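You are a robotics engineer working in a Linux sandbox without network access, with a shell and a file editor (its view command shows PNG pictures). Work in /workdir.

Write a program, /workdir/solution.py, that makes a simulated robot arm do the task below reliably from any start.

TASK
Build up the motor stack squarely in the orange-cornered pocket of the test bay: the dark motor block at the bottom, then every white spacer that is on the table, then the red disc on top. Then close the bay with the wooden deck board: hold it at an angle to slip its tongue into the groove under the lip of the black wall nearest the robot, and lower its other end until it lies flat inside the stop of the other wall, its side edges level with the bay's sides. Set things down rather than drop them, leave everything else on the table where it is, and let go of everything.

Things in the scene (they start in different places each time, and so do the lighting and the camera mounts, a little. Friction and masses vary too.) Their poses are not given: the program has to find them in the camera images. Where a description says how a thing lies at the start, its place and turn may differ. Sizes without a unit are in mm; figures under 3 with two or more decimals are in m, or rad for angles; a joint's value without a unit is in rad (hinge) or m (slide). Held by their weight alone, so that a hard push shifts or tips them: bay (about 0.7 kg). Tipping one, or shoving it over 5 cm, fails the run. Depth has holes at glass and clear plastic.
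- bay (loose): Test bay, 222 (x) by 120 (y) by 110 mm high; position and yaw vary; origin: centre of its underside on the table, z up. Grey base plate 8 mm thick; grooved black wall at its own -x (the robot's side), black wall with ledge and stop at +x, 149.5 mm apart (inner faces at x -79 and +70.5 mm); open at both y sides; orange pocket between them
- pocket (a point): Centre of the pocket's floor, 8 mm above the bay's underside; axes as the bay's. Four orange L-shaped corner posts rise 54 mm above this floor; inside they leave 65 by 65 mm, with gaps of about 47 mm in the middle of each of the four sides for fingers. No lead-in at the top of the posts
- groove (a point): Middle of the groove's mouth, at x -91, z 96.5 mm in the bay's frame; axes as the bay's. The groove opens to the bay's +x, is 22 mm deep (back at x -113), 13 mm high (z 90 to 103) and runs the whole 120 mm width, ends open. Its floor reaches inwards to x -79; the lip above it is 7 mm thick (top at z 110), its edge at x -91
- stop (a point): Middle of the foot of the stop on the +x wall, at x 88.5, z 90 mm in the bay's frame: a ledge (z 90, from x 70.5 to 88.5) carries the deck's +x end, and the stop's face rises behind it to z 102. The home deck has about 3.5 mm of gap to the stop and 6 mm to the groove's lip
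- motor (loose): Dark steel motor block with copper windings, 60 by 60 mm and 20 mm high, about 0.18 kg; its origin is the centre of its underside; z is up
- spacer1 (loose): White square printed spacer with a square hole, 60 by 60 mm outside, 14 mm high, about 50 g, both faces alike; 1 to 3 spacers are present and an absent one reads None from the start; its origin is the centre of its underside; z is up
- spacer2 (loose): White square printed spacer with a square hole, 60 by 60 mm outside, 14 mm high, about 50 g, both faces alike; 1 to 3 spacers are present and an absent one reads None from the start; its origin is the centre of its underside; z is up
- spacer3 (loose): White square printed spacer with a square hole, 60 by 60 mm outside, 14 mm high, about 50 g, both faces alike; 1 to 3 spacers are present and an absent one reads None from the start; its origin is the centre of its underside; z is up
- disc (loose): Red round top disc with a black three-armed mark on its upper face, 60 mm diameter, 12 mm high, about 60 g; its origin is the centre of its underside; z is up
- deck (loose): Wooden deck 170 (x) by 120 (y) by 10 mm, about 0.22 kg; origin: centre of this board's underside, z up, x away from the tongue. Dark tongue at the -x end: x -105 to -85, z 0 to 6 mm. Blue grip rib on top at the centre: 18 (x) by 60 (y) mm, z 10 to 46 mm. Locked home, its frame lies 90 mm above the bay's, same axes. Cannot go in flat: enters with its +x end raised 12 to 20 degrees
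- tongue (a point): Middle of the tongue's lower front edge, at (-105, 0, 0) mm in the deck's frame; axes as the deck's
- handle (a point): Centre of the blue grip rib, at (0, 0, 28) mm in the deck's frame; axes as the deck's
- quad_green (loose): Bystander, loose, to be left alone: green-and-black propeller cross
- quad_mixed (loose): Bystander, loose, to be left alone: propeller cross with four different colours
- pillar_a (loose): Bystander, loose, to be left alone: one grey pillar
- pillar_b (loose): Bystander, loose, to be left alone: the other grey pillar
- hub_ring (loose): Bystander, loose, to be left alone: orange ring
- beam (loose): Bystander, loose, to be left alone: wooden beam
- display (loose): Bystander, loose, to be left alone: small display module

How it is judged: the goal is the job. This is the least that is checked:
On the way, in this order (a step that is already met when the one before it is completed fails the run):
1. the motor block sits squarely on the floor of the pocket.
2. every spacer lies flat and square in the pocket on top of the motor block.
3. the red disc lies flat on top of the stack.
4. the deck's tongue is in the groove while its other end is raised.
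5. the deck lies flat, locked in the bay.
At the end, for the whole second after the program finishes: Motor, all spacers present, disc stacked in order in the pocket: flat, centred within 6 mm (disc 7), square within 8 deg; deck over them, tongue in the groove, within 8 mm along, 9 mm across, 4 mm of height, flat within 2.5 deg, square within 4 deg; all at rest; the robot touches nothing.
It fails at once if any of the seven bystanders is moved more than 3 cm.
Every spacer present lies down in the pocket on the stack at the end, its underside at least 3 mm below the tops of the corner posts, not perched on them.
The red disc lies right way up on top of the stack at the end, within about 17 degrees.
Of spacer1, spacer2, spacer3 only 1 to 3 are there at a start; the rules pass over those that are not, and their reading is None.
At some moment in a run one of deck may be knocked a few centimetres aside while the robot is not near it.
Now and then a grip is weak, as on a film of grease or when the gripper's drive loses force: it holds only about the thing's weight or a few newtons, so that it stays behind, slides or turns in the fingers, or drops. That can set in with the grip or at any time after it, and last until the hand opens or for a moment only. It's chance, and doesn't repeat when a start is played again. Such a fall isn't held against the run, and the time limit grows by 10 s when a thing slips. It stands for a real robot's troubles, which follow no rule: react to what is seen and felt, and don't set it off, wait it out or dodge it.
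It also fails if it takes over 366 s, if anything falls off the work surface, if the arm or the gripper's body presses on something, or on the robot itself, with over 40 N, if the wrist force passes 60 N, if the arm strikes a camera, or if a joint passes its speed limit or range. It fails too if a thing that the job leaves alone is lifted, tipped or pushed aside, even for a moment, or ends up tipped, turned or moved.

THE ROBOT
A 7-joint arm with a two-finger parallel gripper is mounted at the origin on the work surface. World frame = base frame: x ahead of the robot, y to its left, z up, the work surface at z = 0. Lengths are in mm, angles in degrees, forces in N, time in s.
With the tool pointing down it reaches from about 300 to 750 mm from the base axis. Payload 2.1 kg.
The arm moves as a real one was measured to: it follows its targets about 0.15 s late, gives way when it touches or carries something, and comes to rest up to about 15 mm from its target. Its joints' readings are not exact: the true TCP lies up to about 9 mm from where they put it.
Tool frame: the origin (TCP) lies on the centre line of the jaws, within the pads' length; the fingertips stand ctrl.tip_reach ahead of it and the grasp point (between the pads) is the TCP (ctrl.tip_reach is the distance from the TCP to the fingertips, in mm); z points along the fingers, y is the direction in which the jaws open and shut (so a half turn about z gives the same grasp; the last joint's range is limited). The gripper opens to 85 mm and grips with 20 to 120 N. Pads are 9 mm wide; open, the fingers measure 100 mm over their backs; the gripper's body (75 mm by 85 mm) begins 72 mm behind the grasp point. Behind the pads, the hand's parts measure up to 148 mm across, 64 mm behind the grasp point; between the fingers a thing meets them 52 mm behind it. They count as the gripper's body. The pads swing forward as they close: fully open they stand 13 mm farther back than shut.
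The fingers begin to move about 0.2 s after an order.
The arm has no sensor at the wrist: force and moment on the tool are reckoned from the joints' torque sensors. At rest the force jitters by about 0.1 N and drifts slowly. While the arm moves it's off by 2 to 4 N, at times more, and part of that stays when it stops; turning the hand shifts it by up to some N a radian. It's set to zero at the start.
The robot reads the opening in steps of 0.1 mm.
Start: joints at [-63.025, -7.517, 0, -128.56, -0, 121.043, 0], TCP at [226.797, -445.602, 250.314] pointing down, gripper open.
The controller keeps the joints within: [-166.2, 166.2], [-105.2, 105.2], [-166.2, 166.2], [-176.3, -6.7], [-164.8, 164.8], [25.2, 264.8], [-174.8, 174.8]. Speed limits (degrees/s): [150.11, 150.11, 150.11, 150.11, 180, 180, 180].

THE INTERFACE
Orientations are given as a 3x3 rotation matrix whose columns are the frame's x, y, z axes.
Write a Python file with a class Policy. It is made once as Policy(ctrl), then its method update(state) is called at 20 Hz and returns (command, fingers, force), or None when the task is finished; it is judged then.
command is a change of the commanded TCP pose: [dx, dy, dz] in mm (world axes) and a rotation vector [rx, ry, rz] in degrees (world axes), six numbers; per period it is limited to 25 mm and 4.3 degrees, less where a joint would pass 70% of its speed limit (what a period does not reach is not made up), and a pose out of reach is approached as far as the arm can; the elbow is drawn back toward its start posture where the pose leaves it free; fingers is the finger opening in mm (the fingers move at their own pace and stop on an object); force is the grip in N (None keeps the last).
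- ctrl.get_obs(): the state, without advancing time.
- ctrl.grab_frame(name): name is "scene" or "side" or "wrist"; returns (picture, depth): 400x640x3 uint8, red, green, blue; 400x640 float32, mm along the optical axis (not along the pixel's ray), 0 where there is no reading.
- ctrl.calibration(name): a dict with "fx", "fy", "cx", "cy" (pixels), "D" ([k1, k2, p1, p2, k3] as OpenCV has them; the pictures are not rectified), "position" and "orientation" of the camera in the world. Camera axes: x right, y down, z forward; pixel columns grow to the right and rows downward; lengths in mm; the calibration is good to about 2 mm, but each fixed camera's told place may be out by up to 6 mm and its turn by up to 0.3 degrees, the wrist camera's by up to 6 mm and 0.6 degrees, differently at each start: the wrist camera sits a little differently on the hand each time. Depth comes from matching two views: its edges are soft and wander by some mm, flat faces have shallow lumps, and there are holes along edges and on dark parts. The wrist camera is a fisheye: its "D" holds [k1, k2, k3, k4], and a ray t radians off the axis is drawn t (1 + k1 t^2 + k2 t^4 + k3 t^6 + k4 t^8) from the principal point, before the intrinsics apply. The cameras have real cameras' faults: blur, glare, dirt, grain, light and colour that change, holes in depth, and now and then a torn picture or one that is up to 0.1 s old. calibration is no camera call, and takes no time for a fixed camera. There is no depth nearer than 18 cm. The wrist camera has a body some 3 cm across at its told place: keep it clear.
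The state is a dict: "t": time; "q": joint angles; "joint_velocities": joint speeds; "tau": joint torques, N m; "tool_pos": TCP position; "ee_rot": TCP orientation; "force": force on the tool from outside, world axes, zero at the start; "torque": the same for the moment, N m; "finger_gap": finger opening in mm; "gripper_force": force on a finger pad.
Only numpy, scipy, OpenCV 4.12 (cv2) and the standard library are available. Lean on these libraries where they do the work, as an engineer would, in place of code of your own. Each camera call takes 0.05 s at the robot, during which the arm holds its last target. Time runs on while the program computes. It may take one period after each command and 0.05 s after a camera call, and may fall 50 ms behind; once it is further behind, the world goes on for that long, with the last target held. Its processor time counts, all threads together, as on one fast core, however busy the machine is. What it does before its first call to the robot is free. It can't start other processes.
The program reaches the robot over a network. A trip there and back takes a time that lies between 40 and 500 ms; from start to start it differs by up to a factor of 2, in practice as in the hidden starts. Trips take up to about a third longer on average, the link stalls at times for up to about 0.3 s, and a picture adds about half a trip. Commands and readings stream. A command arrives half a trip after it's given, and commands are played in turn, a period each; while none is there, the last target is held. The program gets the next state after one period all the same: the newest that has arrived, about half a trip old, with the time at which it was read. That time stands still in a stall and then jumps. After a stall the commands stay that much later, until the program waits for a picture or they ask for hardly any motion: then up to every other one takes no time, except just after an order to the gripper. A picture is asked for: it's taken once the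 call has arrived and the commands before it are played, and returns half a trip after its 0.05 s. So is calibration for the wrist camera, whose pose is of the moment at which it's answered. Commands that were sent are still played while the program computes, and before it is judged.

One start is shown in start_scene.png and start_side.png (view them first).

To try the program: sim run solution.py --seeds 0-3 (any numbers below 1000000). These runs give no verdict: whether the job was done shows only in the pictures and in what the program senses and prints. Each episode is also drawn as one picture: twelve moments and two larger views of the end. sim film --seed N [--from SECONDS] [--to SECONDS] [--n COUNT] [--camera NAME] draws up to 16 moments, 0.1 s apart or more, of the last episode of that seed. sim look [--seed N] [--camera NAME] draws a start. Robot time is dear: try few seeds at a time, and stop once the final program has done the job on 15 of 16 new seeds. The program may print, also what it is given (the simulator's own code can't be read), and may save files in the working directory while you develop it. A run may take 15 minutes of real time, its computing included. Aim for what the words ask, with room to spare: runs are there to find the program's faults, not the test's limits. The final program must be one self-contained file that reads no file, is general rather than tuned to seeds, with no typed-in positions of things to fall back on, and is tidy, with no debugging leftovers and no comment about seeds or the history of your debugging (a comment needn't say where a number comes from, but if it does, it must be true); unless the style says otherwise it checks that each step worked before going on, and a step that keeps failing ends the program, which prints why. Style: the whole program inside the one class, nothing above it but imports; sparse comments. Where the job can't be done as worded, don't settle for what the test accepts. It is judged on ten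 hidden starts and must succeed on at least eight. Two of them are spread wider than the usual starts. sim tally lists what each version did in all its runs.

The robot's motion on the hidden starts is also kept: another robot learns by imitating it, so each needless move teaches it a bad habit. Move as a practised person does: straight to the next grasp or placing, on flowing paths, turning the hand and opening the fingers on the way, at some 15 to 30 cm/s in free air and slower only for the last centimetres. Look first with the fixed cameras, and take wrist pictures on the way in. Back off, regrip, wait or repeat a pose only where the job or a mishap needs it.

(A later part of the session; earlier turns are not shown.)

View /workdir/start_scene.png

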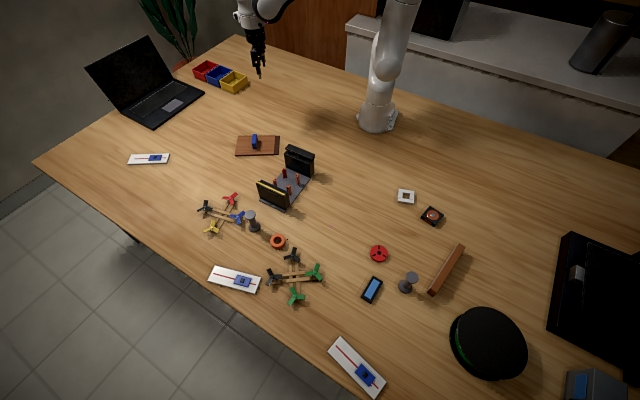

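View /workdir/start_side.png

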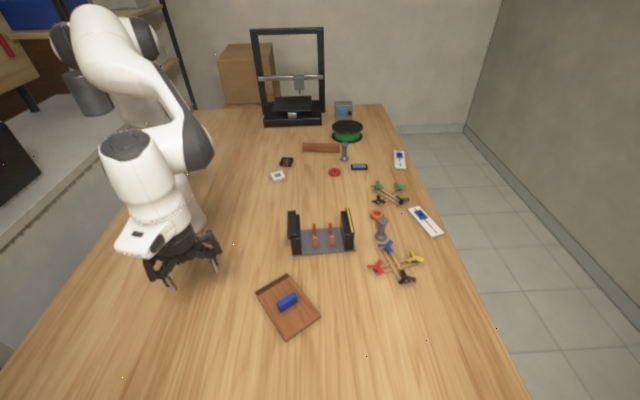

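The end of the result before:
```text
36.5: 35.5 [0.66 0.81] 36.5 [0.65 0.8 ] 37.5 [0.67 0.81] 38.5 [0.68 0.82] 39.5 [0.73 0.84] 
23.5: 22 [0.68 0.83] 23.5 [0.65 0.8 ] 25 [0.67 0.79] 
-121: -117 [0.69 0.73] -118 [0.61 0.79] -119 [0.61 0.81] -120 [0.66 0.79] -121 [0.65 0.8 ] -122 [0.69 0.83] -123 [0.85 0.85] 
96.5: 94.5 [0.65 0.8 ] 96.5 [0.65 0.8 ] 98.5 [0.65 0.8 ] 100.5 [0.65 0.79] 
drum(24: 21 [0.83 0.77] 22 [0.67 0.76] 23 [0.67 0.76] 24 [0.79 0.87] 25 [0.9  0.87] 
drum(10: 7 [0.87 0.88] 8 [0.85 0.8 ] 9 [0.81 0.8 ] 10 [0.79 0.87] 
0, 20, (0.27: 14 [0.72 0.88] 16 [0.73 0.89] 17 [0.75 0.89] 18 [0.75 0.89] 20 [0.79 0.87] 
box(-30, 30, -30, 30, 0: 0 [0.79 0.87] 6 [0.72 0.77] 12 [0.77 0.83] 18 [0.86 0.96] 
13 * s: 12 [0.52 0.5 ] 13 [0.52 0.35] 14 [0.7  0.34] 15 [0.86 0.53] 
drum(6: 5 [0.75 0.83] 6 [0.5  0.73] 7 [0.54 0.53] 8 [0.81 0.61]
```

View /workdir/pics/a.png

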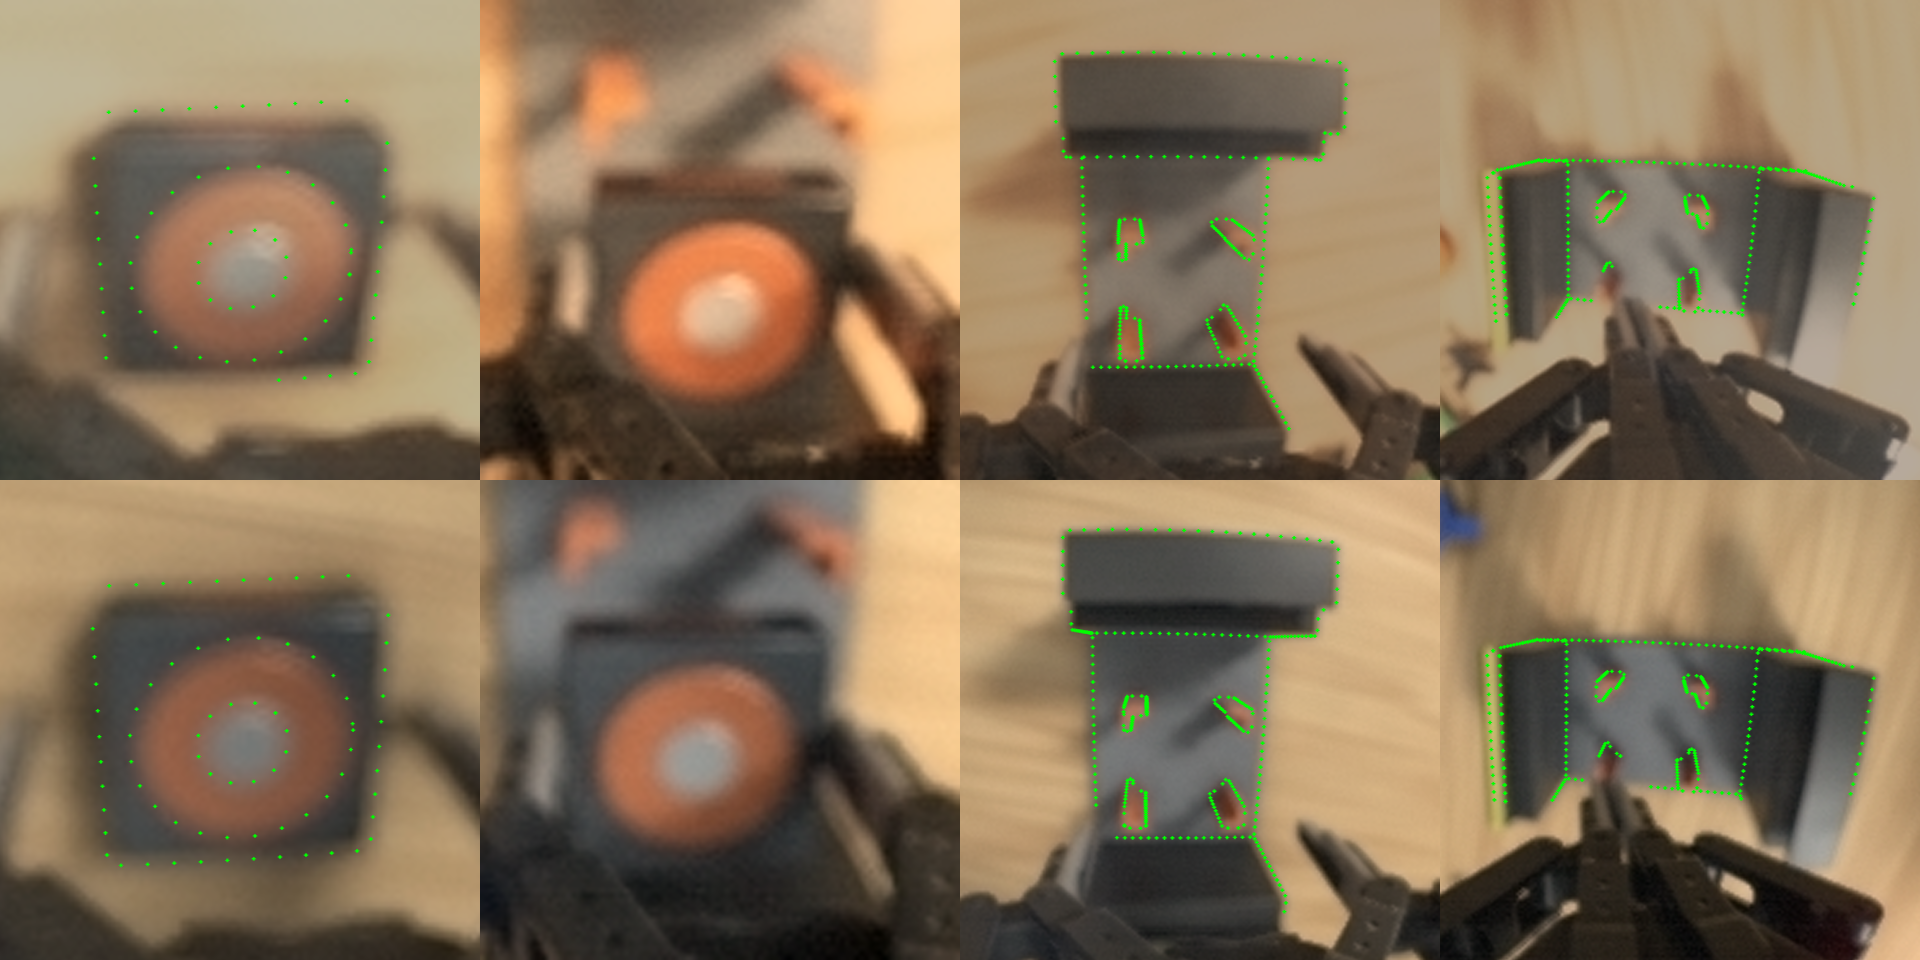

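```bash
cd /workdir; python3 - <<'E'
from ed import edit
edit('base.py',"""[box(-30, 30, -30, 30, 0, 20, (0.27, 0.3, 0.42)), drum(24, 20, 20.2, (1.0, 0.7, 0.6)),
                      drum(10, 20.2""","""[box(-30, 30, -30, 30, 0, 6, (0.75, 0.75, 0.8), False), box(-30, 30, -30, 30, 6, 20, (0.27, 0.3, 0.42)),
                      drum(22.5, 20, 20.2, (1.0, 0.7, 0.6)), drum(8.5, 20.2""","drum(6,","drum(6.7,","0.4 if z0 == 0","0.3 if z0 < 10",
"""box(-121, -91, -60, 60, 103, 110, black),""","""box(-121, -91, -60, 60, 103, 110, (0.25, 0.3, 0.42)),
                    box(-113, -79, -60, 60, 90, 90.1, (0.05, 0.06, 0.1)),""")
s=open('base.py').read().replace('-121','-119').replace('13 * s','13.2 * s').replace('-13, 13','-13.2, 13.2').replace('96.5','95').replace("box(-119, 101","box(-119, 103").replace("box(-113, -79, -60, 60, 8","box(-119, -79, -60, 60, 8");open('base.py','w').write(s)
E
python3 t3.py; sed -n '1,/^o=\[\]/p' t3.py > t5.py; cat >> t5.py <<'E'
g={};exec(open('base.py').read().replace("        return np.average((np","        self.dbg=(uv,normal,miss,weight*strength,x[6])\n        return np.average((np"),g);P.__class__=g['Policy']
for s in (0,1):
  for tag in ('bay','disc_hover2','deck_hover'):
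    v,B=load(s,tag);oth=v.grip+([('spacer',v.hand@P.pose(5,0,14,0,0,180))] if 'disc' in tag else []);q,B=P.fit(v,'bay',B,[10,10,.3,5,.1,.1],oth);uv,n,m,w,b=P.dbg;print(six(B),b,q)
    im=cv2.resize(np.clip(v.image[100:260,260:420,::-1]*[110,150,180],0,255).astype('u1'),None,fx=4,fy=4,interpolation=cv2.INTER_CUBIC)
    for a,d,ww in zip((uv-[260,100]+.5)*4,n*m[:,None]*14,w):
        if ww>.2:cv2.circle(im,tuple(a.astype(int)),1,(0,255,0),-1);cv2.line(im,tuple(a.astype(int)),tuple((a+d).astype(int)),(255,255,0),1,cv2.LINE_AA)
    o.append(im)
sheet(o,'pics/a.png',3)
E
python3 t5.py
```

View /workdir/pics/a.png

```text
0 motor 0.8 [443.7  332.26  -0.02  88.66   0.     0.  ] free z [444.82 332.81  -2.82  88.53   0.    -0.  ]
   pred [  9.83   0.68 -13.75  90.54   0.36  -0.7 ]
   bay 0.79 [553.52  44.37   0.03 -11.41   0.01  -0.02] 6dof [554.99  43.17   1.52 -11.16  -1.    -2.01] held 0.95 [ 12.4    1.28 -13.73  90.     0.36  -0.7 ] [ 12.97   1.34 -14.59] 0.106
   bay 0.75 [554.28  43.6    0.01 -11.35   0.01  -0.02] 6dof [555.82  42.86   1.12 -10.89  -1.09  -2.27] held 0.95 [ 12.36   1.35 -13.74  89.86   0.36  -0.7 ] [ 12.86   1.56 -14.65] 0.109
0 spacer 0.91 [388.82 463.08   0.01  64.4   -0.    -0.  ] free z [388.17 461.65   5.44  64.49  -0.    -0.  ]
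   pred [  4.53  -9.87 -12.47   0.56  -0.69  -1.31]
   bay 0.67 [554.15  44.48   0.03 -11.44   0.01  -0.02] 6dof [555.84  43.47   1.34 -10.96  -1.13  -2.31] held 0.50 [  0.65   0.04 -12.75  -0.38  -0.71  -1.3 ] [  1.49   0.6  -16.72] 0.1
   bay 0.74 [554.23  44.73  -0.01 -11.26  -0.    -0.02] 6dof [555.41  44.06   0.46 -11.05  -0.82  -1.81] held 0.56 [  1.01   0.13 -12.74  -0.78  -0.72  -1.3 ] [  0.95   0.33 -13.96] 0.101
0 disc 0.68 [612.32 307.05   0.    -8.04   0.    -0.  ] free z [612.67 306.33  -1.88  -8.05   0.    -0.  ]
   pred [ 12.33  -4.99 -11.82  -8.05  -0.89  -0.79]
   bay 0.74 [553.23  43.77   0.06 -11.65   0.01  -0.02] 6dof [555.    42.72   1.71 -11.26  -1.18  -2.14] held 1.00 [ 11.52   0.72 -11.93  -8.    -0.89  -0.79] [ 12.41   1.14 -13.52] 0.095
   bay 0.74 [555.45  43.97   0.03 -11.33  -0.    -0.02] 6dof [556.81  42.76   1.63 -10.95  -0.96  -2.24] held 0.98 [ 11.7    0.87 -11.92  -8.02  -0.89  -0.79] [ 12.49   1.18 -13.47] 0.099
1 motor 0.76 [631.12 153.99   0.    11.47  -0.    -0.  ] free z [630.44 153.65   1.33  11.38  -0.    -0.  ]
   pred [  2.06  -3.28 -14.16   3.5   -0.64  -0.66]
   bay 0.80 [ 502.46 -112.61    0.04    9.82    0.     -0.  ] 6dof [ 502.92 -112.76    1.33    9.95   -0.16   -0.71] held 0.82 [  4.31  -4.16 -14.14   3.27  -0.65  -0.66] [  5.51  -3.76 -16.6 ] 0.101
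   bay 0.71 [ 504.67 -113.1     0.05   10.05    0.01   -0.01] 6dof [ 505.69 -113.56    2.12   10.37   -0.4    -1.28] held 0.82 [  4.04  -3.99 -14.13   2.6   -0.65  -0.65] [  5.02  -3.93 -15.71] 0.1
1 spacer 1.0 [443.81 406.92  -0.    38.52   0.     0.  ] free z [443.8  406.84   0.19  38.36   0.     0.  ]
   pred [  4.28  -3.59 -14.36  -1.37  -0.92  -0.76]
   bay 0.74 [ 503.06 -112.08    0.03    9.77    0.     -0.  ] 6dof [ 502.86 -112.36    0.95    9.92    0.26   -0.46] held 0.82 [  5.37  -4.78 -14.32   0.39  -0.9   -0.79] [  4.81  -5.16 -12.75] 0.095
   bay 0.68 [ 504.06 -112.41    0.02    9.93    0.     -0.01] 6dof [ 505.7  -112.68    2.37   10.33   -0.84   -1.18] held 0.85 [  5.5   -4.82 -14.31   0.4   -0.9   -0.79] [  4.86  -5.35 -12.46] 0.105
1 disc 0.79 [443.08 188.72   0.01  83.91   0.    -0.  ] free z [441.06 188.5    5.25  83.86   0.    -0.  ]
   pred [  0.9   -6.97 -14.75  93.92   0.21  -0.73]
   bay 0.76 [ 503.06 -112.03    0.04    9.8     0.     -0.  ] 6dof [ 502.85 -112.34    1.93    9.95    0.36   -0.64] held 0.89 [  3.43  -4.87 -14.71  93.91   0.21  -0.73] [  3.48  -5.44 -13.26] 0.097
   bay 0.69 [ 504.27 -112.57    0.09   10.04    0.01   -0.01] 6dof [ 506.46 -112.86    3.09   10.36   -1.16   -1.47] held 0.84 [  3.52  -4.89 -14.71  93.93   0.21  -0.73] [  3.63  -5.14 -14.23] 0.092
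[553.73  44.36   0.05 -11.35   0.01  -0.01] -0.7663920652145192 0.842095590637193
[555.44  43.92   0.02 -11.4   -0.01  -0.02] -0.932987180033202 0.7670178982105863
[551.08  47.36   0.04 -11.83   0.    -0.02] -2.0924219550177066 0.5041044270265719
[ 502.63 -112.2     0.05    9.7    -0.      0.02] -1.4269355446032679 0.7885372228326618
[ 504.25 -112.54    0.07   10.05    0.01   -0.01] -3.4497742576565975 0.6947838153818972
[ 506.94 -105.18    0.16    9.8    -0.     -0.01] -4.625073934781454 0.5877640825557084
```

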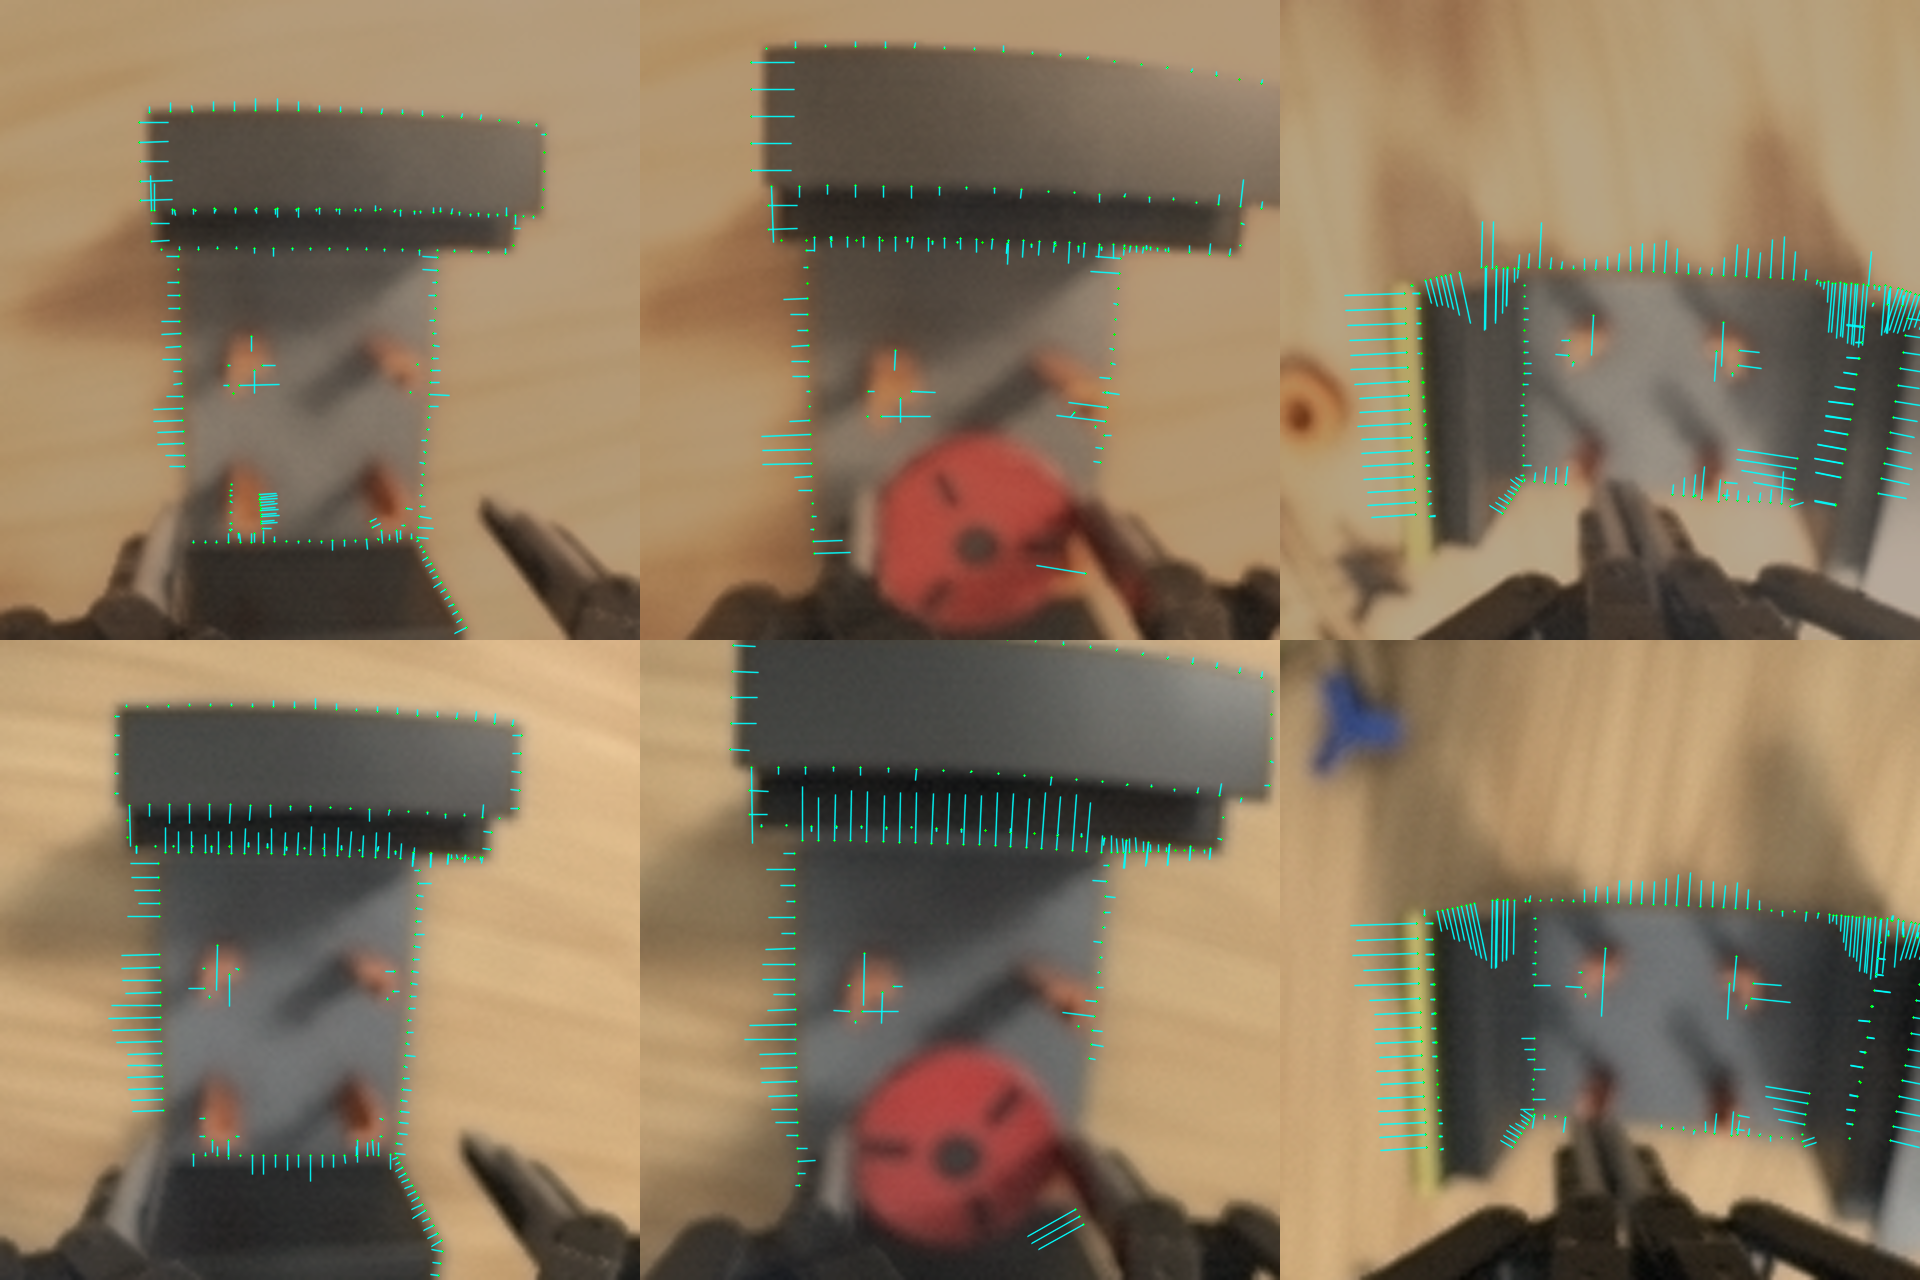

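```bash
cd /workdir; python3 - <<'E'
from ed import edit
edit('base.py',"offsets[best] + J @ x,","offsets[best] + J[:, :6] @ x[:6],","(a, b, 0.3 if z0 < 10 else 1.0)","(a, b, 0.25)","(a, b, 1.0) for","(a, b, 1.0 if z1 > 9 else 0.4) for")
s=open('base.py').read().replace(', 95, ',', 98.5, ')
head=s[:s.index("    def __init__")].replace("from scipy.spatial.transform","from scipy.spatial import cKDTree\nfrom scipy.spatial.transform")
geo=s[s.index("    # Geometry"):s.index("    def move(")]
rest=s[s.index("    # Models:"):]
task='''    class Mishap(Exception):
        pass

    def __init__(self, ctrl):
        cv2.setNumThreads(1)
        self.ctrl, self.state = ctrl, None
        self.shapes = self.build_shapes()
        self.joints, self.rates = np.array(self.START), np.zeros(7)
        self.sent = self.kinematics()[0]
        self.goal = self.goal_for(self.sent)
        self.trail = [self.sent] * 12
        self.trim, self.slack, self.free = np.zeros(6), np.zeros(7), np.ones(6)
        self.opening, self.grip, self.load = 80.0, 50.0, 0.0
        self.carried, self.held, self.jaw_offset = None, None, 0.0
        self.stack = []
        self.job = self.run()

    def update(self, state):
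        self.state = state
        try:
            next(self.job)
        except StopIteration:
            return None
        except self.Mishap as why:
            print(f"Giving up: {why}")
            return None
        return self.servo(), self.opening, self.grip

    # The job

    def run(self):
        self.lens = self.ctrl.calibration("wrist")
        self.mount = np.linalg.inv(self.hand()) @ self.frame(self.lens["orientation"], self.lens["position"])
        self.survey()
        for kind in ("motor", "spacer", "disc", "deck"):
            while self.loose[kind]:
                self.loose[kind].sort(key=lambda T: np.linalg.norm(T[:2, 3] - self.bay[:2, 3]))
                yield from self.install(kind, self.loose[kind].pop(0))
        print("The stack is built and the bay is closed.")

    def survey(self):
        views = self.fixed_views()
        self.loose = {kind: self.locate(views, kind)[:3 if kind == "spacer" else 1] for kind in self.HEIGHT}
        for kind, found in self.loose.items():
            if not found:
                raise self.Mishap(f"no {kind} in sight")
        self.bay = self.loose.pop("bay")[0]
        points = np.vstack([view.points for view in views])
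        points = points[(points[:, 2] > 12) & (points[:, 2] < 200) & (np.hypot(points[:, 0], points[:, 1]) > 200)]
        points = points[cKDTree(points).query_ball_point(points, 12, return_length=True) > 4]
        for kind, T in [("bay", self.bay), *self.lying()]:
            points = points[self.distance(points, T, self.BOUNDS[kind]) > (40 if kind == "bay" else 18)]
        self.clutter = points[np.unique(points // 10, axis=0, return_index=True)[1]]

    def install(self, kind, T):
        yield from self.pick(kind, T)
        yield from self.close_bay() if kind == "deck" else self.stack_up(kind)

    def pick(self, kind, T):
        self.opening, self.grip = (56.0, 90.0) if kind == "deck" else (80.0, 50.0)
        above = self.goal_for(self.grasp(kind, T) @ self.pose(z=-90 if kind == "deck" else -65))
        yield from self.travel(above)
        view = yield from self.look()
        yaws = np.arange(0, self.SYMMETRY[kind], 9) + self.heading(T)
        score, T = next(self.match(view, kind, T[:3, 3], *((80, yaws, 5) if kind == "deck" else (36, yaws, 3))))
        if score < 0.4:
            raise self.Mishap(f"the {kind} is not where it was seen")
        _, T = self.fit(view, kind, T, (5, 5, 0.1, 5, 0.1, 0.1), view.gripper + [("bay", self.bay)], (3, 2, 1.5))
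        there = self.goal_for(np.linalg.inv(view.fix) @ self.grasp(kind, T, keep_turn=True))
        yield from self.move(np.r_[there[:2], self.goal[2], there[3:]], there, overlap=0.85)
        yield from self.wait(0.05)
        self.opening, self.free = 0.0, np.zeros(6)
        yield from self.fingers_at_rest()
        if abs(self.state["finger_gap"] - self.WIDTH[kind] + 3) > 7:
            raise self.Mishap(f"the fingers did not close on the {kind}")
        self.carried, self.load, self.free = kind, self.WEIGHT[kind], np.ones(6)
        self.held = self.squeezed(kind, view.fix @ self.hand(), T)

    def grasp(self, kind, T, keep_turn=False):
        """The hand pose on a thing that has room around it and needs little turning."""
        turns = {"deck": (-90, 90), "disc": range(0, 360, 5)}.get(kind, range(0, 360, 90))
        obstacles = self.obstacles()

        def cost(hand):
            yaw, bearing = self.heading(hand), np.degrees(np.arctan2(hand[1, 3], hand[0, 3]))
            turning = abs(yaw - self.goal[3]) * (4 if keep_turn else 0.5) + abs(yaw - self.heading(self.bay)) / 2
            return turning + 12 * max(0, 16 - self.room(hand, obstacles)) + 1000 * (abs(yaw - bearing) > 160)

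        offset = self.pose(y=-self.jaw_offset)
        return min((T @ self.tool([0, 0, self.GRASP_HEIGHT[kind], turn, 0, 0]) @ offset for turn in turns), key=cost)

    def squeezed(self, kind, hand, T):
        """A thing's pose in the hand once the jaws have centred and squared it."""
        x, _, z, yaw, *_ = self.goal_for(np.linalg.inv(hand) @ T)
        square = np.copysign(90, yaw) if kind == "deck" else 0
        held = np.linalg.inv(hand) @ T @ self.pose(yaw=yaw - square)
        held[:3, 3] = x, self.jaw_offset, z
        return held

    def carry_to(self, place):
        """Bring the carried thing to a pose in the bay's frame, and measure it and the bay in one picture."""
        kind = self.carried
        yield from self.travel(self.goal_for(np.linalg.inv(self.fix) @ self.bay @ place @ np.linalg.inv(self.held)))
        view = yield from self.look()
        T = view.hand @ self.held
        seen, bay = self.fit(view, "bay", self.bay, (10, 10, 0.3, 5, 0.1, 0.1), view.gripper + self.stacked() + [(kind, T)],
                             (10, 5, 3, 2, 1.5))
        if seen < 0.35:
            raise self.Mishap("the bay cannot be made out")
        self.bay = bay
        spread = (3, 5, 1, 2, 0.5, 2) if kind == "deck" else (4, 4, 0.3, 0.5, 0.3, 0.1)
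        seen, T = self.fit(view, kind, T, spread, view.gripper + self.stacked() + [("bay", bay)])
        if seen < 0.35:
            raise self.Mishap(f"the {kind} has turned in the fingers")
        self.held, self.fix = np.linalg.inv(view.hand) @ T, view.fix
        self.jaw_offset = np.clip(self.held[1, 3], -7, 7)

    def placing(self, **place):
        return self.goal_for(np.linalg.inv(self.fix) @ self.bay @ self.pose(**place) @ np.linalg.inv(self.held))

    def stack_up(self, kind):
        level = self.FLOOR + sum(self.HEIGHT[k] for k in self.stack)
        for _ in range(4):
            yield from self.carry_to(self.pose(z=self.POST_TOP + 24))
            mouth, seat = self.placing(z=self.POST_TOP + 5), self.placing(z=level)
            short = yield from self.lower(seat, via=mouth[2])
            if short < 5:
                break
            print(f"The {kind} caught {short:.0f} mm above its seat.")
        else:
            raise self.Mishap(f"the {kind} does not go into the pocket")
        yield from self.release(80.0)
        view = yield from self.look(self.fix, settle=0)
        seen, T = self.fit(view, kind, self.bay @ self.pose(z=level), (3, 3, 0.3, 3, 0.1, 0.1), view.gripper + [("bay", self.bay)], (3, 2, 1.5))
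        self.stack.append(kind)

    def close_bay(self):
        def tongue_at(x, z, tilt):
            x, _, z = self.apply(self.pose(x, 0, z, pitch=-tilt), (105, 0, 0))
            return dict(x=x, z=z, pitch=-tilt)

        yield from self.carry_to(self.pose(**tongue_at(-62, 106, 15)))
        yield from self.move(self.placing(**tongue_at(-80, 94, 15)), self.placing(**tongue_at(-103, 91.8, 15)), speed=45, overlap=0.4)
        self.free = np.zeros(6)
        yield from self.move(self.placing(**tongue_at(-106, 91.5, 7)), self.placing(**tongue_at(-106.5, 92, 0)), speed=30)
        short = yield from self.lower(self.placing(**tongue_at(-106.5, 90, 0)))
        yield from self.release(56.0)
        yield from self.move(self.goal + (0, 0, 70, 0, 0, 0))
        view = yield from self.look()
        T = self.bay @ self.pose(z=90)
        _, self.bay = self.fit(view, "bay", self.bay, (5, 5, 0.3, 3, 0.1, 0.1), view.gripper + [("deck", T)])
        seen, T = self.fit(view, "deck", T, (5, 5, 1, 3, 1, 1), view.gripper + [("bay", self.bay)])

    def release(self, opening):
        self.carried, self.opening, self.load = None, opening, 0.0
        yield from self.wait(0.45)
        self.free = np.ones(6)

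    def fingers_at_rest(self):
        start = last = self.state
        for _ in range(50):
            yield
            if self.state["t"] > last["t"]:
                gap = self.state["finger_gap"]
                if abs(gap - last["finger_gap"]) < 0.3 and abs(gap - start["finger_gap"]) > 3:
                    return
                last = self.state

    # Keeping clear

    def lying(self):
        return [(kind, T) for kind, poses in self.loose.items() for T in poses]

    def stacked(self):
        levels = np.cumsum([self.FLOOR] + [self.HEIGHT[kind] for kind in self.stack])
        return [(kind, self.bay @ self.pose(z=z)) for kind, z in zip(self.stack, levels)]

    def obstacles(self):
        things = [("bay", self.bay), *self.lying()]
        return np.vstack([self.clutter] + [self.apply(T, s.marks[::2, :3]) for kind, T in things for s in self.shapes[kind]])

    @staticmethod
    def distance(points, T, bounds):
        local = (points - T[:3, 3]) @ T[:3, :3]
        return np.linalg.norm(local - np.clip(local, *bounds), axis=1)

    def room(self, hand, obstacles):
        obstacles = obstacles[np.abs(obstacles - hand[:3, 3]).max(1) < 180]
        half = (self.WIDTH[self.carried] if self.carried else self.opening) / 2
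        boxes = [(hand, ((-6, -half - 8, -45), (6, half + 8, 14))), (hand, ((-20, -half - 32, -110), (20, half + 32, -45))),
                 (hand, ((-40, -45, -200), (40, 45, -72))), (hand, ((-100, -10, -200), (-40, 50, -130)))]
        if self.carried:
            boxes.append((hand @ self.held, self.BOUNDS[self.carried]))
        return min(self.distance(obstacles, T, bounds).min(initial=99) for T, bounds in boxes)

'''
motion='''    def path(self, goals, speed=300.0, overlap=0.5):
        """Minimum-jerk legs that overlap in time, so that the corners between them are rounded."""
        legs, end, last = [], 0.0, 0.0
        for leg in np.diff([self.goal, *goals], axis=0):
            length, angle = np.linalg.norm(leg[:3]), np.linalg.norm(leg[3:])
            span = max(1.65 * length / speed, np.sqrt(length / 110), angle / 41, np.sqrt(angle / 40), 0.3 * min(length + angle, 1), 0.01)
            begin = end - overlap * min(span, last)
            legs.append((leg, begin, span))
            end, last = begin + span, span
        times = np.arange(self.DT, end + self.DT, self.DT)[:, None]
        return self.goal + sum(leg * self.ease((times - begin) / span) for leg, begin, span in legs)

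    def follow(self, path):
        for self.goal in path:
            yield
            if self.carried and self.state["finger_gap"] < self.WIDTH[self.carried] - 12:
                raise self.Mishap(f"the {self.carried} slipped out of the fingers")

    def move(self, *goals, **manner):
        yield from self.follow(self.path(goals, **manner))

    def travel(self, goal):
        """Go to goal on the lowest arc that clears what stands in the way."""
        obstacles = self.obstacles()
        ends = [(g, self.room(self.tool(g), obstacles)) for g in (self.goal, goal)]
        for height in max(self.goal[2], goal[2]) + np.arange(0, 130, 15):
            path = self.path([np.r_[g[:2], height, g[3:]] for g, _ in ends] + [goal], overlap=0.6)
            if all(self.room(self.tool(p), obstacles) > min(20, *(room - 3 + 0.2 * np.linalg.norm(p[:2] - g[:2]) for g, room in ends))
                   for p in path[::2] if np.linalg.norm(np.delete(p - self.goal, 2)) > 3):
                break
        yield from self.follow(path)

    def lower(self, seat, via=None):
        """Go down until something bears the load, lined up from height via on; returns the height left above seat."""
        start, speed, forces = self.goal.copy(), 0.0, [self.state["force"][2]]
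        self.free[2] = 0
        while self.goal[2] > seat[2] - 13:
            lined_up = 1.0 if via is None else self.ease((start[2] - self.goal[2]) / max(start[2] - via, 5))
            limit = 90 if via is None or self.goal[2] < via - 12 else 32
            speed = min(speed + 300 * self.DT, limit, 16 + 5 * max(self.goal[2] - seat[2] - 2, 0))
            goal = start + (seat - start) * lined_up
            goal[2] = self.goal[2] - speed * self.DT
            yield from self.follow([goal])
            forces.append(self.state["force"][2])
            if forces[-1] - np.median(forces) > 3 and self.state["tool_pos"][2] - self.trail[4][2, 3] > 1.5:
                break
        height = self.state["tool_pos"][2]
        yield from self.follow(np.linspace(self.goal, np.r_[self.goal[:2], height - 1, self.goal[3:]], 4)[1:])
        return height - seat[2]

'''
vis='''    def fixed_views(self):
        views = []
        for name in ("scene", "side"):
            lens = self.ctrl.calibration(name)
            T = self.frame(lens["orientation"], lens["position"])
            views.append(self.make_view(*self.ctrl.grab_frame(name), lens, T, self.WORKSPACE[0]))
        return views

    def look(self, fix=None, settle=0.15):
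        yield from self.wait(settle)
        image, depth = self.ctrl.grab_frame("wrist")
        self.state = self.ctrl.get_obs()
        self.trail = [self.trail[-1]] * len(self.trail)
        hand, gap = self.hand(), self.state["finger_gap"]
        view = self.make_view(image, depth, self.lens, hand @ self.mount, hand[:3, 3])
        view.hand = (view.fix if fix is None else fix) @ hand
        view.T = view.hand @ self.mount
        finger = self.pose(y=gap / 2 + 5, z=np.interp(gap, (18, 57, 85), (13, 8.5, 0)))
        view.gripper = [("palm", view.hand)] + [("finger", view.hand @ self.pose(yaw=a) @ finger) for a in (0, 180)]
        return view

    def locate(self, views, kind):
        """Poses of the things of a kind that lie on the table, the likeliest first."""
        large = kind in ("bay", "deck")
        yaws = range(-48, 49, 6) if kind == "bay" else range(0, self.SYMMETRY[kind], 10)
        groups = []
        for view in views:
            for score, T in islice(self.match(view, kind, *self.WORKSPACE, yaws, 8 if large else 5), 5):
                group = next((g for g in groups if np.linalg.norm(g[0][1][:2, 3] - T[:2, 3]) < 32), None)
                if group is None:
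                    groups.append(group := [])
                group.append((score, T))
        found = []
        for group in groups:
            scores, poses = zip(*sorted(group, key=lambda hit: -hit[0]))
            poses[0][:3, 3] = np.mean([T[:3, 3] for s, T in group if s > scores[0] - 0.25], axis=0)
            if scores[0] > (0.45 if large else 0.66):
                found.append((scores[0] + 0.5 * max((*scores[1:], 0.45)), poses[0]))
        return [T for _, T in sorted(found, key=lambda hit: -hit[0])]

'''
rest=rest.replace("    def match(",vis+"    def match(")
head=head.replace("from types","from itertools import islice\nfrom types").replace("    LINKS =",'''    WIDTH = {"motor": 60.0, "spacer": 60.0, "disc": 60.0, "deck": 18.0}
    WEIGHT = {"motor": 1.8, "spacer": 0.5, "disc": 0.6, "deck": 2.2}
    GRASP_HEIGHT = {"motor": 19.5, "spacer": 17.5, "disc": 17.0, "deck": 35.0}
    SYMMETRY = {"motor": 90, "spacer": 90, "disc": 1, "deck": 360}
    BOUNDS = {"motor": ((-30, -30, 0), (30, 30, 20)), "spacer": ((-30, -30, 0), (30, 30, 14)),
              "disc": ((-30, -30, 0), (30, 30, 12)), "deck": ((-105, -60, 0), (85, 60, 46)),
              "bay": ((-119, -60, 0), (103, 60, 110))}
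    FLOOR, POST_TOP = 8.0, 62.0
    WORKSPACE = (480.0, 0.0, 0.0), (290, 620)

    LINKS =''')
a=geo.index("    def hand(");b=geo.index("    def tool(")
geo=geo[:a]+'''    @staticmethod
    def frame(orientation, position):
        return np.vstack([np.c_[orientation, position], (0, 0, 0, 1)])

    def hand(self):
        return self.frame(self.state["ee_rot"], self.state["tool_pos"])

'''+geo[b:]
open('solution.py','w').write((head+task+geo+motion+rest).replace("        self.stack = []\n","        self.stack, self.fix = [], np.eye(4)\n"))
E
cat > t1.py <<'E'
import pickle,numpy as np,time,cv2
from solution import *
f=lambda r:'%.2f(%d,%d,%d)'%(r[0],*r[1][:2,3],P.heading(r[1]))
class C:
    def calibration(s,n):return d[n+'_cal']
    def grab_frame(s,n):return d[n][0]
P=Policy(C())
for s in range(16):
    d=pickle.load(open(f'data/s{s}.pkl','rb'));t=time.time();P.survey();t=time.time()-t
    print(s,round(t,2),len(P.clutter),*[k[:2]+f((0,T))[4:] for k,T in [('bay',P.bay)]+P.lying()])
    V=P.fixed_views()
    print('     ',*[k+str([[round(r[0],2) for r in islice(P.match(v,k,*P.WORKSPACE,y,c),2)] for v in V]) for k,y,c in (('motor',range(0,90,10),5),('disc',[0],5),('deck',range(0,360,10),8),('bay',range(-48,49,6),8))])
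E
python3 t1.py
```

```text
0 1.13 5413 ba(544,40,-12) mo(432,327,0) sp(320,322,50) sp(380,457,70) di(602,307,0) de(544,-384,-100)
      motor[[0.77, 0.5], [0.77, 0.53]] disc[[0.92, 0.66], [0.9, 0.7]] deck[[0.87, 0.56], [0.82, 0.54]] bay[[0.86, 0.61], [0.73, 0.58]]
1 1.2 6503 ba(504,-104,12) mo(627,160,9) sp(437,407,40) di(442,192,0) de(420,-436,-59)
      motor[[0.82, 0.5], [0.77, 0.53]] disc[[0.92, 0.61], [0.92, 0.6]] deck[[0.86, 0.56], [0.81, 0.5]] bay[[0.8, 0.61], [0.77, 0.6]]
2 1.23 5017 ba(544,24,-6) mo(355,292,9) sp(600,237,50) sp(445,315,19) di(582,360,0) de(524,-376,-120)
      motor[[0.72, 0.51], [0.8, 0.57]] disc[[0.91, 0.75], [0.8, 0.54]] deck[[0.9, 0.56], [0.81, 0.51]] bay[[0.87, 0.62], [0.56, 0.55]]
3 1.26 6096 ba(540,-128,6) mo(575,312,0) sp(420,332,70) di(450,455,0) de(476,-424,-19)
      motor[[0.72, 0.44], [0.74, 0.53]] disc[[0.93, 0.81], [0.88, 0.67]] deck[[0.9, 0.59], [0.85, 0.54]] bay[[0.82, 0.57], [0.74, 0.56]]
4 1.21 5421 ba(548,4,-12) mo(500,307,19) sp(532,417,70) sp(435,195,9) di(617,322,0) de(432,-472,-90)
      motor[[0.53, 0.51], [0.68, 0.46]] disc[[0.89, 0.79], [0.91, 0.74]] deck[[0.76, 0.55], [0.64, 0.46]] bay[[0.75, 0.62], [0.73, 0.5]]
5 1.28 6172 ba(556,-84,0) mo(460,165,40) sp(320,325,40) sp(520,410,19) sp(642,225,19) di(395,467,0) de(444,-288,0)
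      motor[[0.73, 0.47], [0.65, 0.51]] disc[[0.91, 0.76], [0.9, 0.74]] deck[[0.72, 0.51], [0.58, 0.52]] bay[[0.69, 0.46], [0.64, 0.53]]
6 1.31 7265 ba(528,-40,-6) mo(635,310,80) sp(475,395,19) di(430,140,0) de(544,-384,-90)
      motor[[0.79, 0.54], [0.69, 0.55]] disc[[0.9, 0.68], [0.71, 0.64]] deck[[0.84, 0.6], [0.78, 0.5]] bay[[0.8, 0.6], [0.78, 0.58]]
7 1.27 5715 ba(604,-60,-6) mo(482,305,19) sp(412,165,40) sp(657,247,9) di(535,142,0) de(560,-268,50)
      motor[[0.81, 0.45], [0.69, 0.59]] disc[[0.93, 0.75], [0.78, 0.67]] deck[[0.78, 0.56], [0.79, 0.44]] bay[[0.57, 0.45], [0.61, 0.43]]
8 1.31 6807 ba(556,-68,6) mo(302,305,59) sp(630,160,50) sp(572,317,29) sp(492,227,70) di(372,387,0) de(496,-440,-90)
      motor[[0.81, 0.5], [0.72, 0.48]] disc[[0.91, 0.6], [0.91, 0.76]] deck[[0.74, 0.56], [0.84, 0.48]] bay[[0.78, 0.6], [0.79, 0.58]]
9 1.38 5390 ba(604,-76,6) mo(545,135,80) sp(602,347,9) sp(317,305,0) sp(682,110,70) di(412,242,0) de(544,-324,-140)
      motor[[0.79, 0.51], [0.81, 0.59]] disc[[0.91, 0.6], [0.8, 0.65]] deck[[0.82, 0.54], [0.76, 0.54]] bay[[0.71, 0.46], [0.58, 0.47]]
10 1.22 5380 ba(560,-8,-6) mo(617,170,0) sp(475,320,80) sp(412,450,50) sp(540,475,70) di(307,325,0) de(444,-388,-90)
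      motor[[0.82, 0.51], [0.72, 0.56]] disc[[0.88, 0.7], [0.84, 0.71]] deck[[0.78, 0.6], [0.71, 0.51]] bay[[0.82, 0.57], [0.65, 0.46]]
11 1.25 6116 ba(600,60,-12) mo(367,282,50) sp(635,320,40) sp(470,352,70) sp(505,210,80) di(685,192,0) de(552,-236,130)
      motor[[0.8, 0.45], [0.66, 0.53]] disc[[0.89, 0.6], [0.66, 0.6]] deck[[0.67, 0.47], [0.7, 0.51]] bay[[0.59, 0.5], [0.62, 0.47]]
12 1.24 5905 ba(548,-96,-6) mo(542,407,70) sp(335,332,70) sp(590,297,9) sp(467,322,9) di(500,157,0) de(460,-400,-80)
      motor[[0.9, 0.53], [0.7, 0.54]] disc[[0.92, 0.68], [0.94, 0.78]] deck[[0.78, 0.52], [0.78, 0.45]] bay[[0.76, 0.59], [0.75, 0.52]]
13 1.24 6269 ba(612,-44,-6) mo(432,142,9) sp(360,265,70) sp(652,142,40) sp(397,465,70) di(565,332,0) de(512,-272,-160)
      motor[[0.81, 0.53], [0.67, 0.52]] disc[[0.95, 0.73], [0.9, 0.69]] deck[[0.88, 0.52], [0.54, 0.48]] bay[[0.69, 0.47], [0.5, 0.46]]
14 1.21 6149 ba(532,-52,6) mo(615,127,59) sp(495,117,40) sp(460,262,0) sp(305,332,50) di(597,297,0) de(376,-392,-59)
      motor[[0.83, 0.46], [0.68, 0.53]] disc[[0.94, 0.77], [0.93, 0.72]] deck[[0.8, 0.54], [0.86, 0.6]] bay[[0.74, 0.51], [0.7, 0.47]]
15 1.22 5777 ba(512,28,-12) mo(560,167,19) sp(560,437,9) sp(472,367,50) sp(460,230,40) di(395,315,0) de(456,-256,-109)
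      motor[[0.87, 0.51], [0.64, 0.55]] disc[[0.94, 0.75], [0.9, 0.83]] deck[[0.87, 0.54], [0.9, 0.49]] bay[[0.74, 0.55], [0.8, 0.57]]
```

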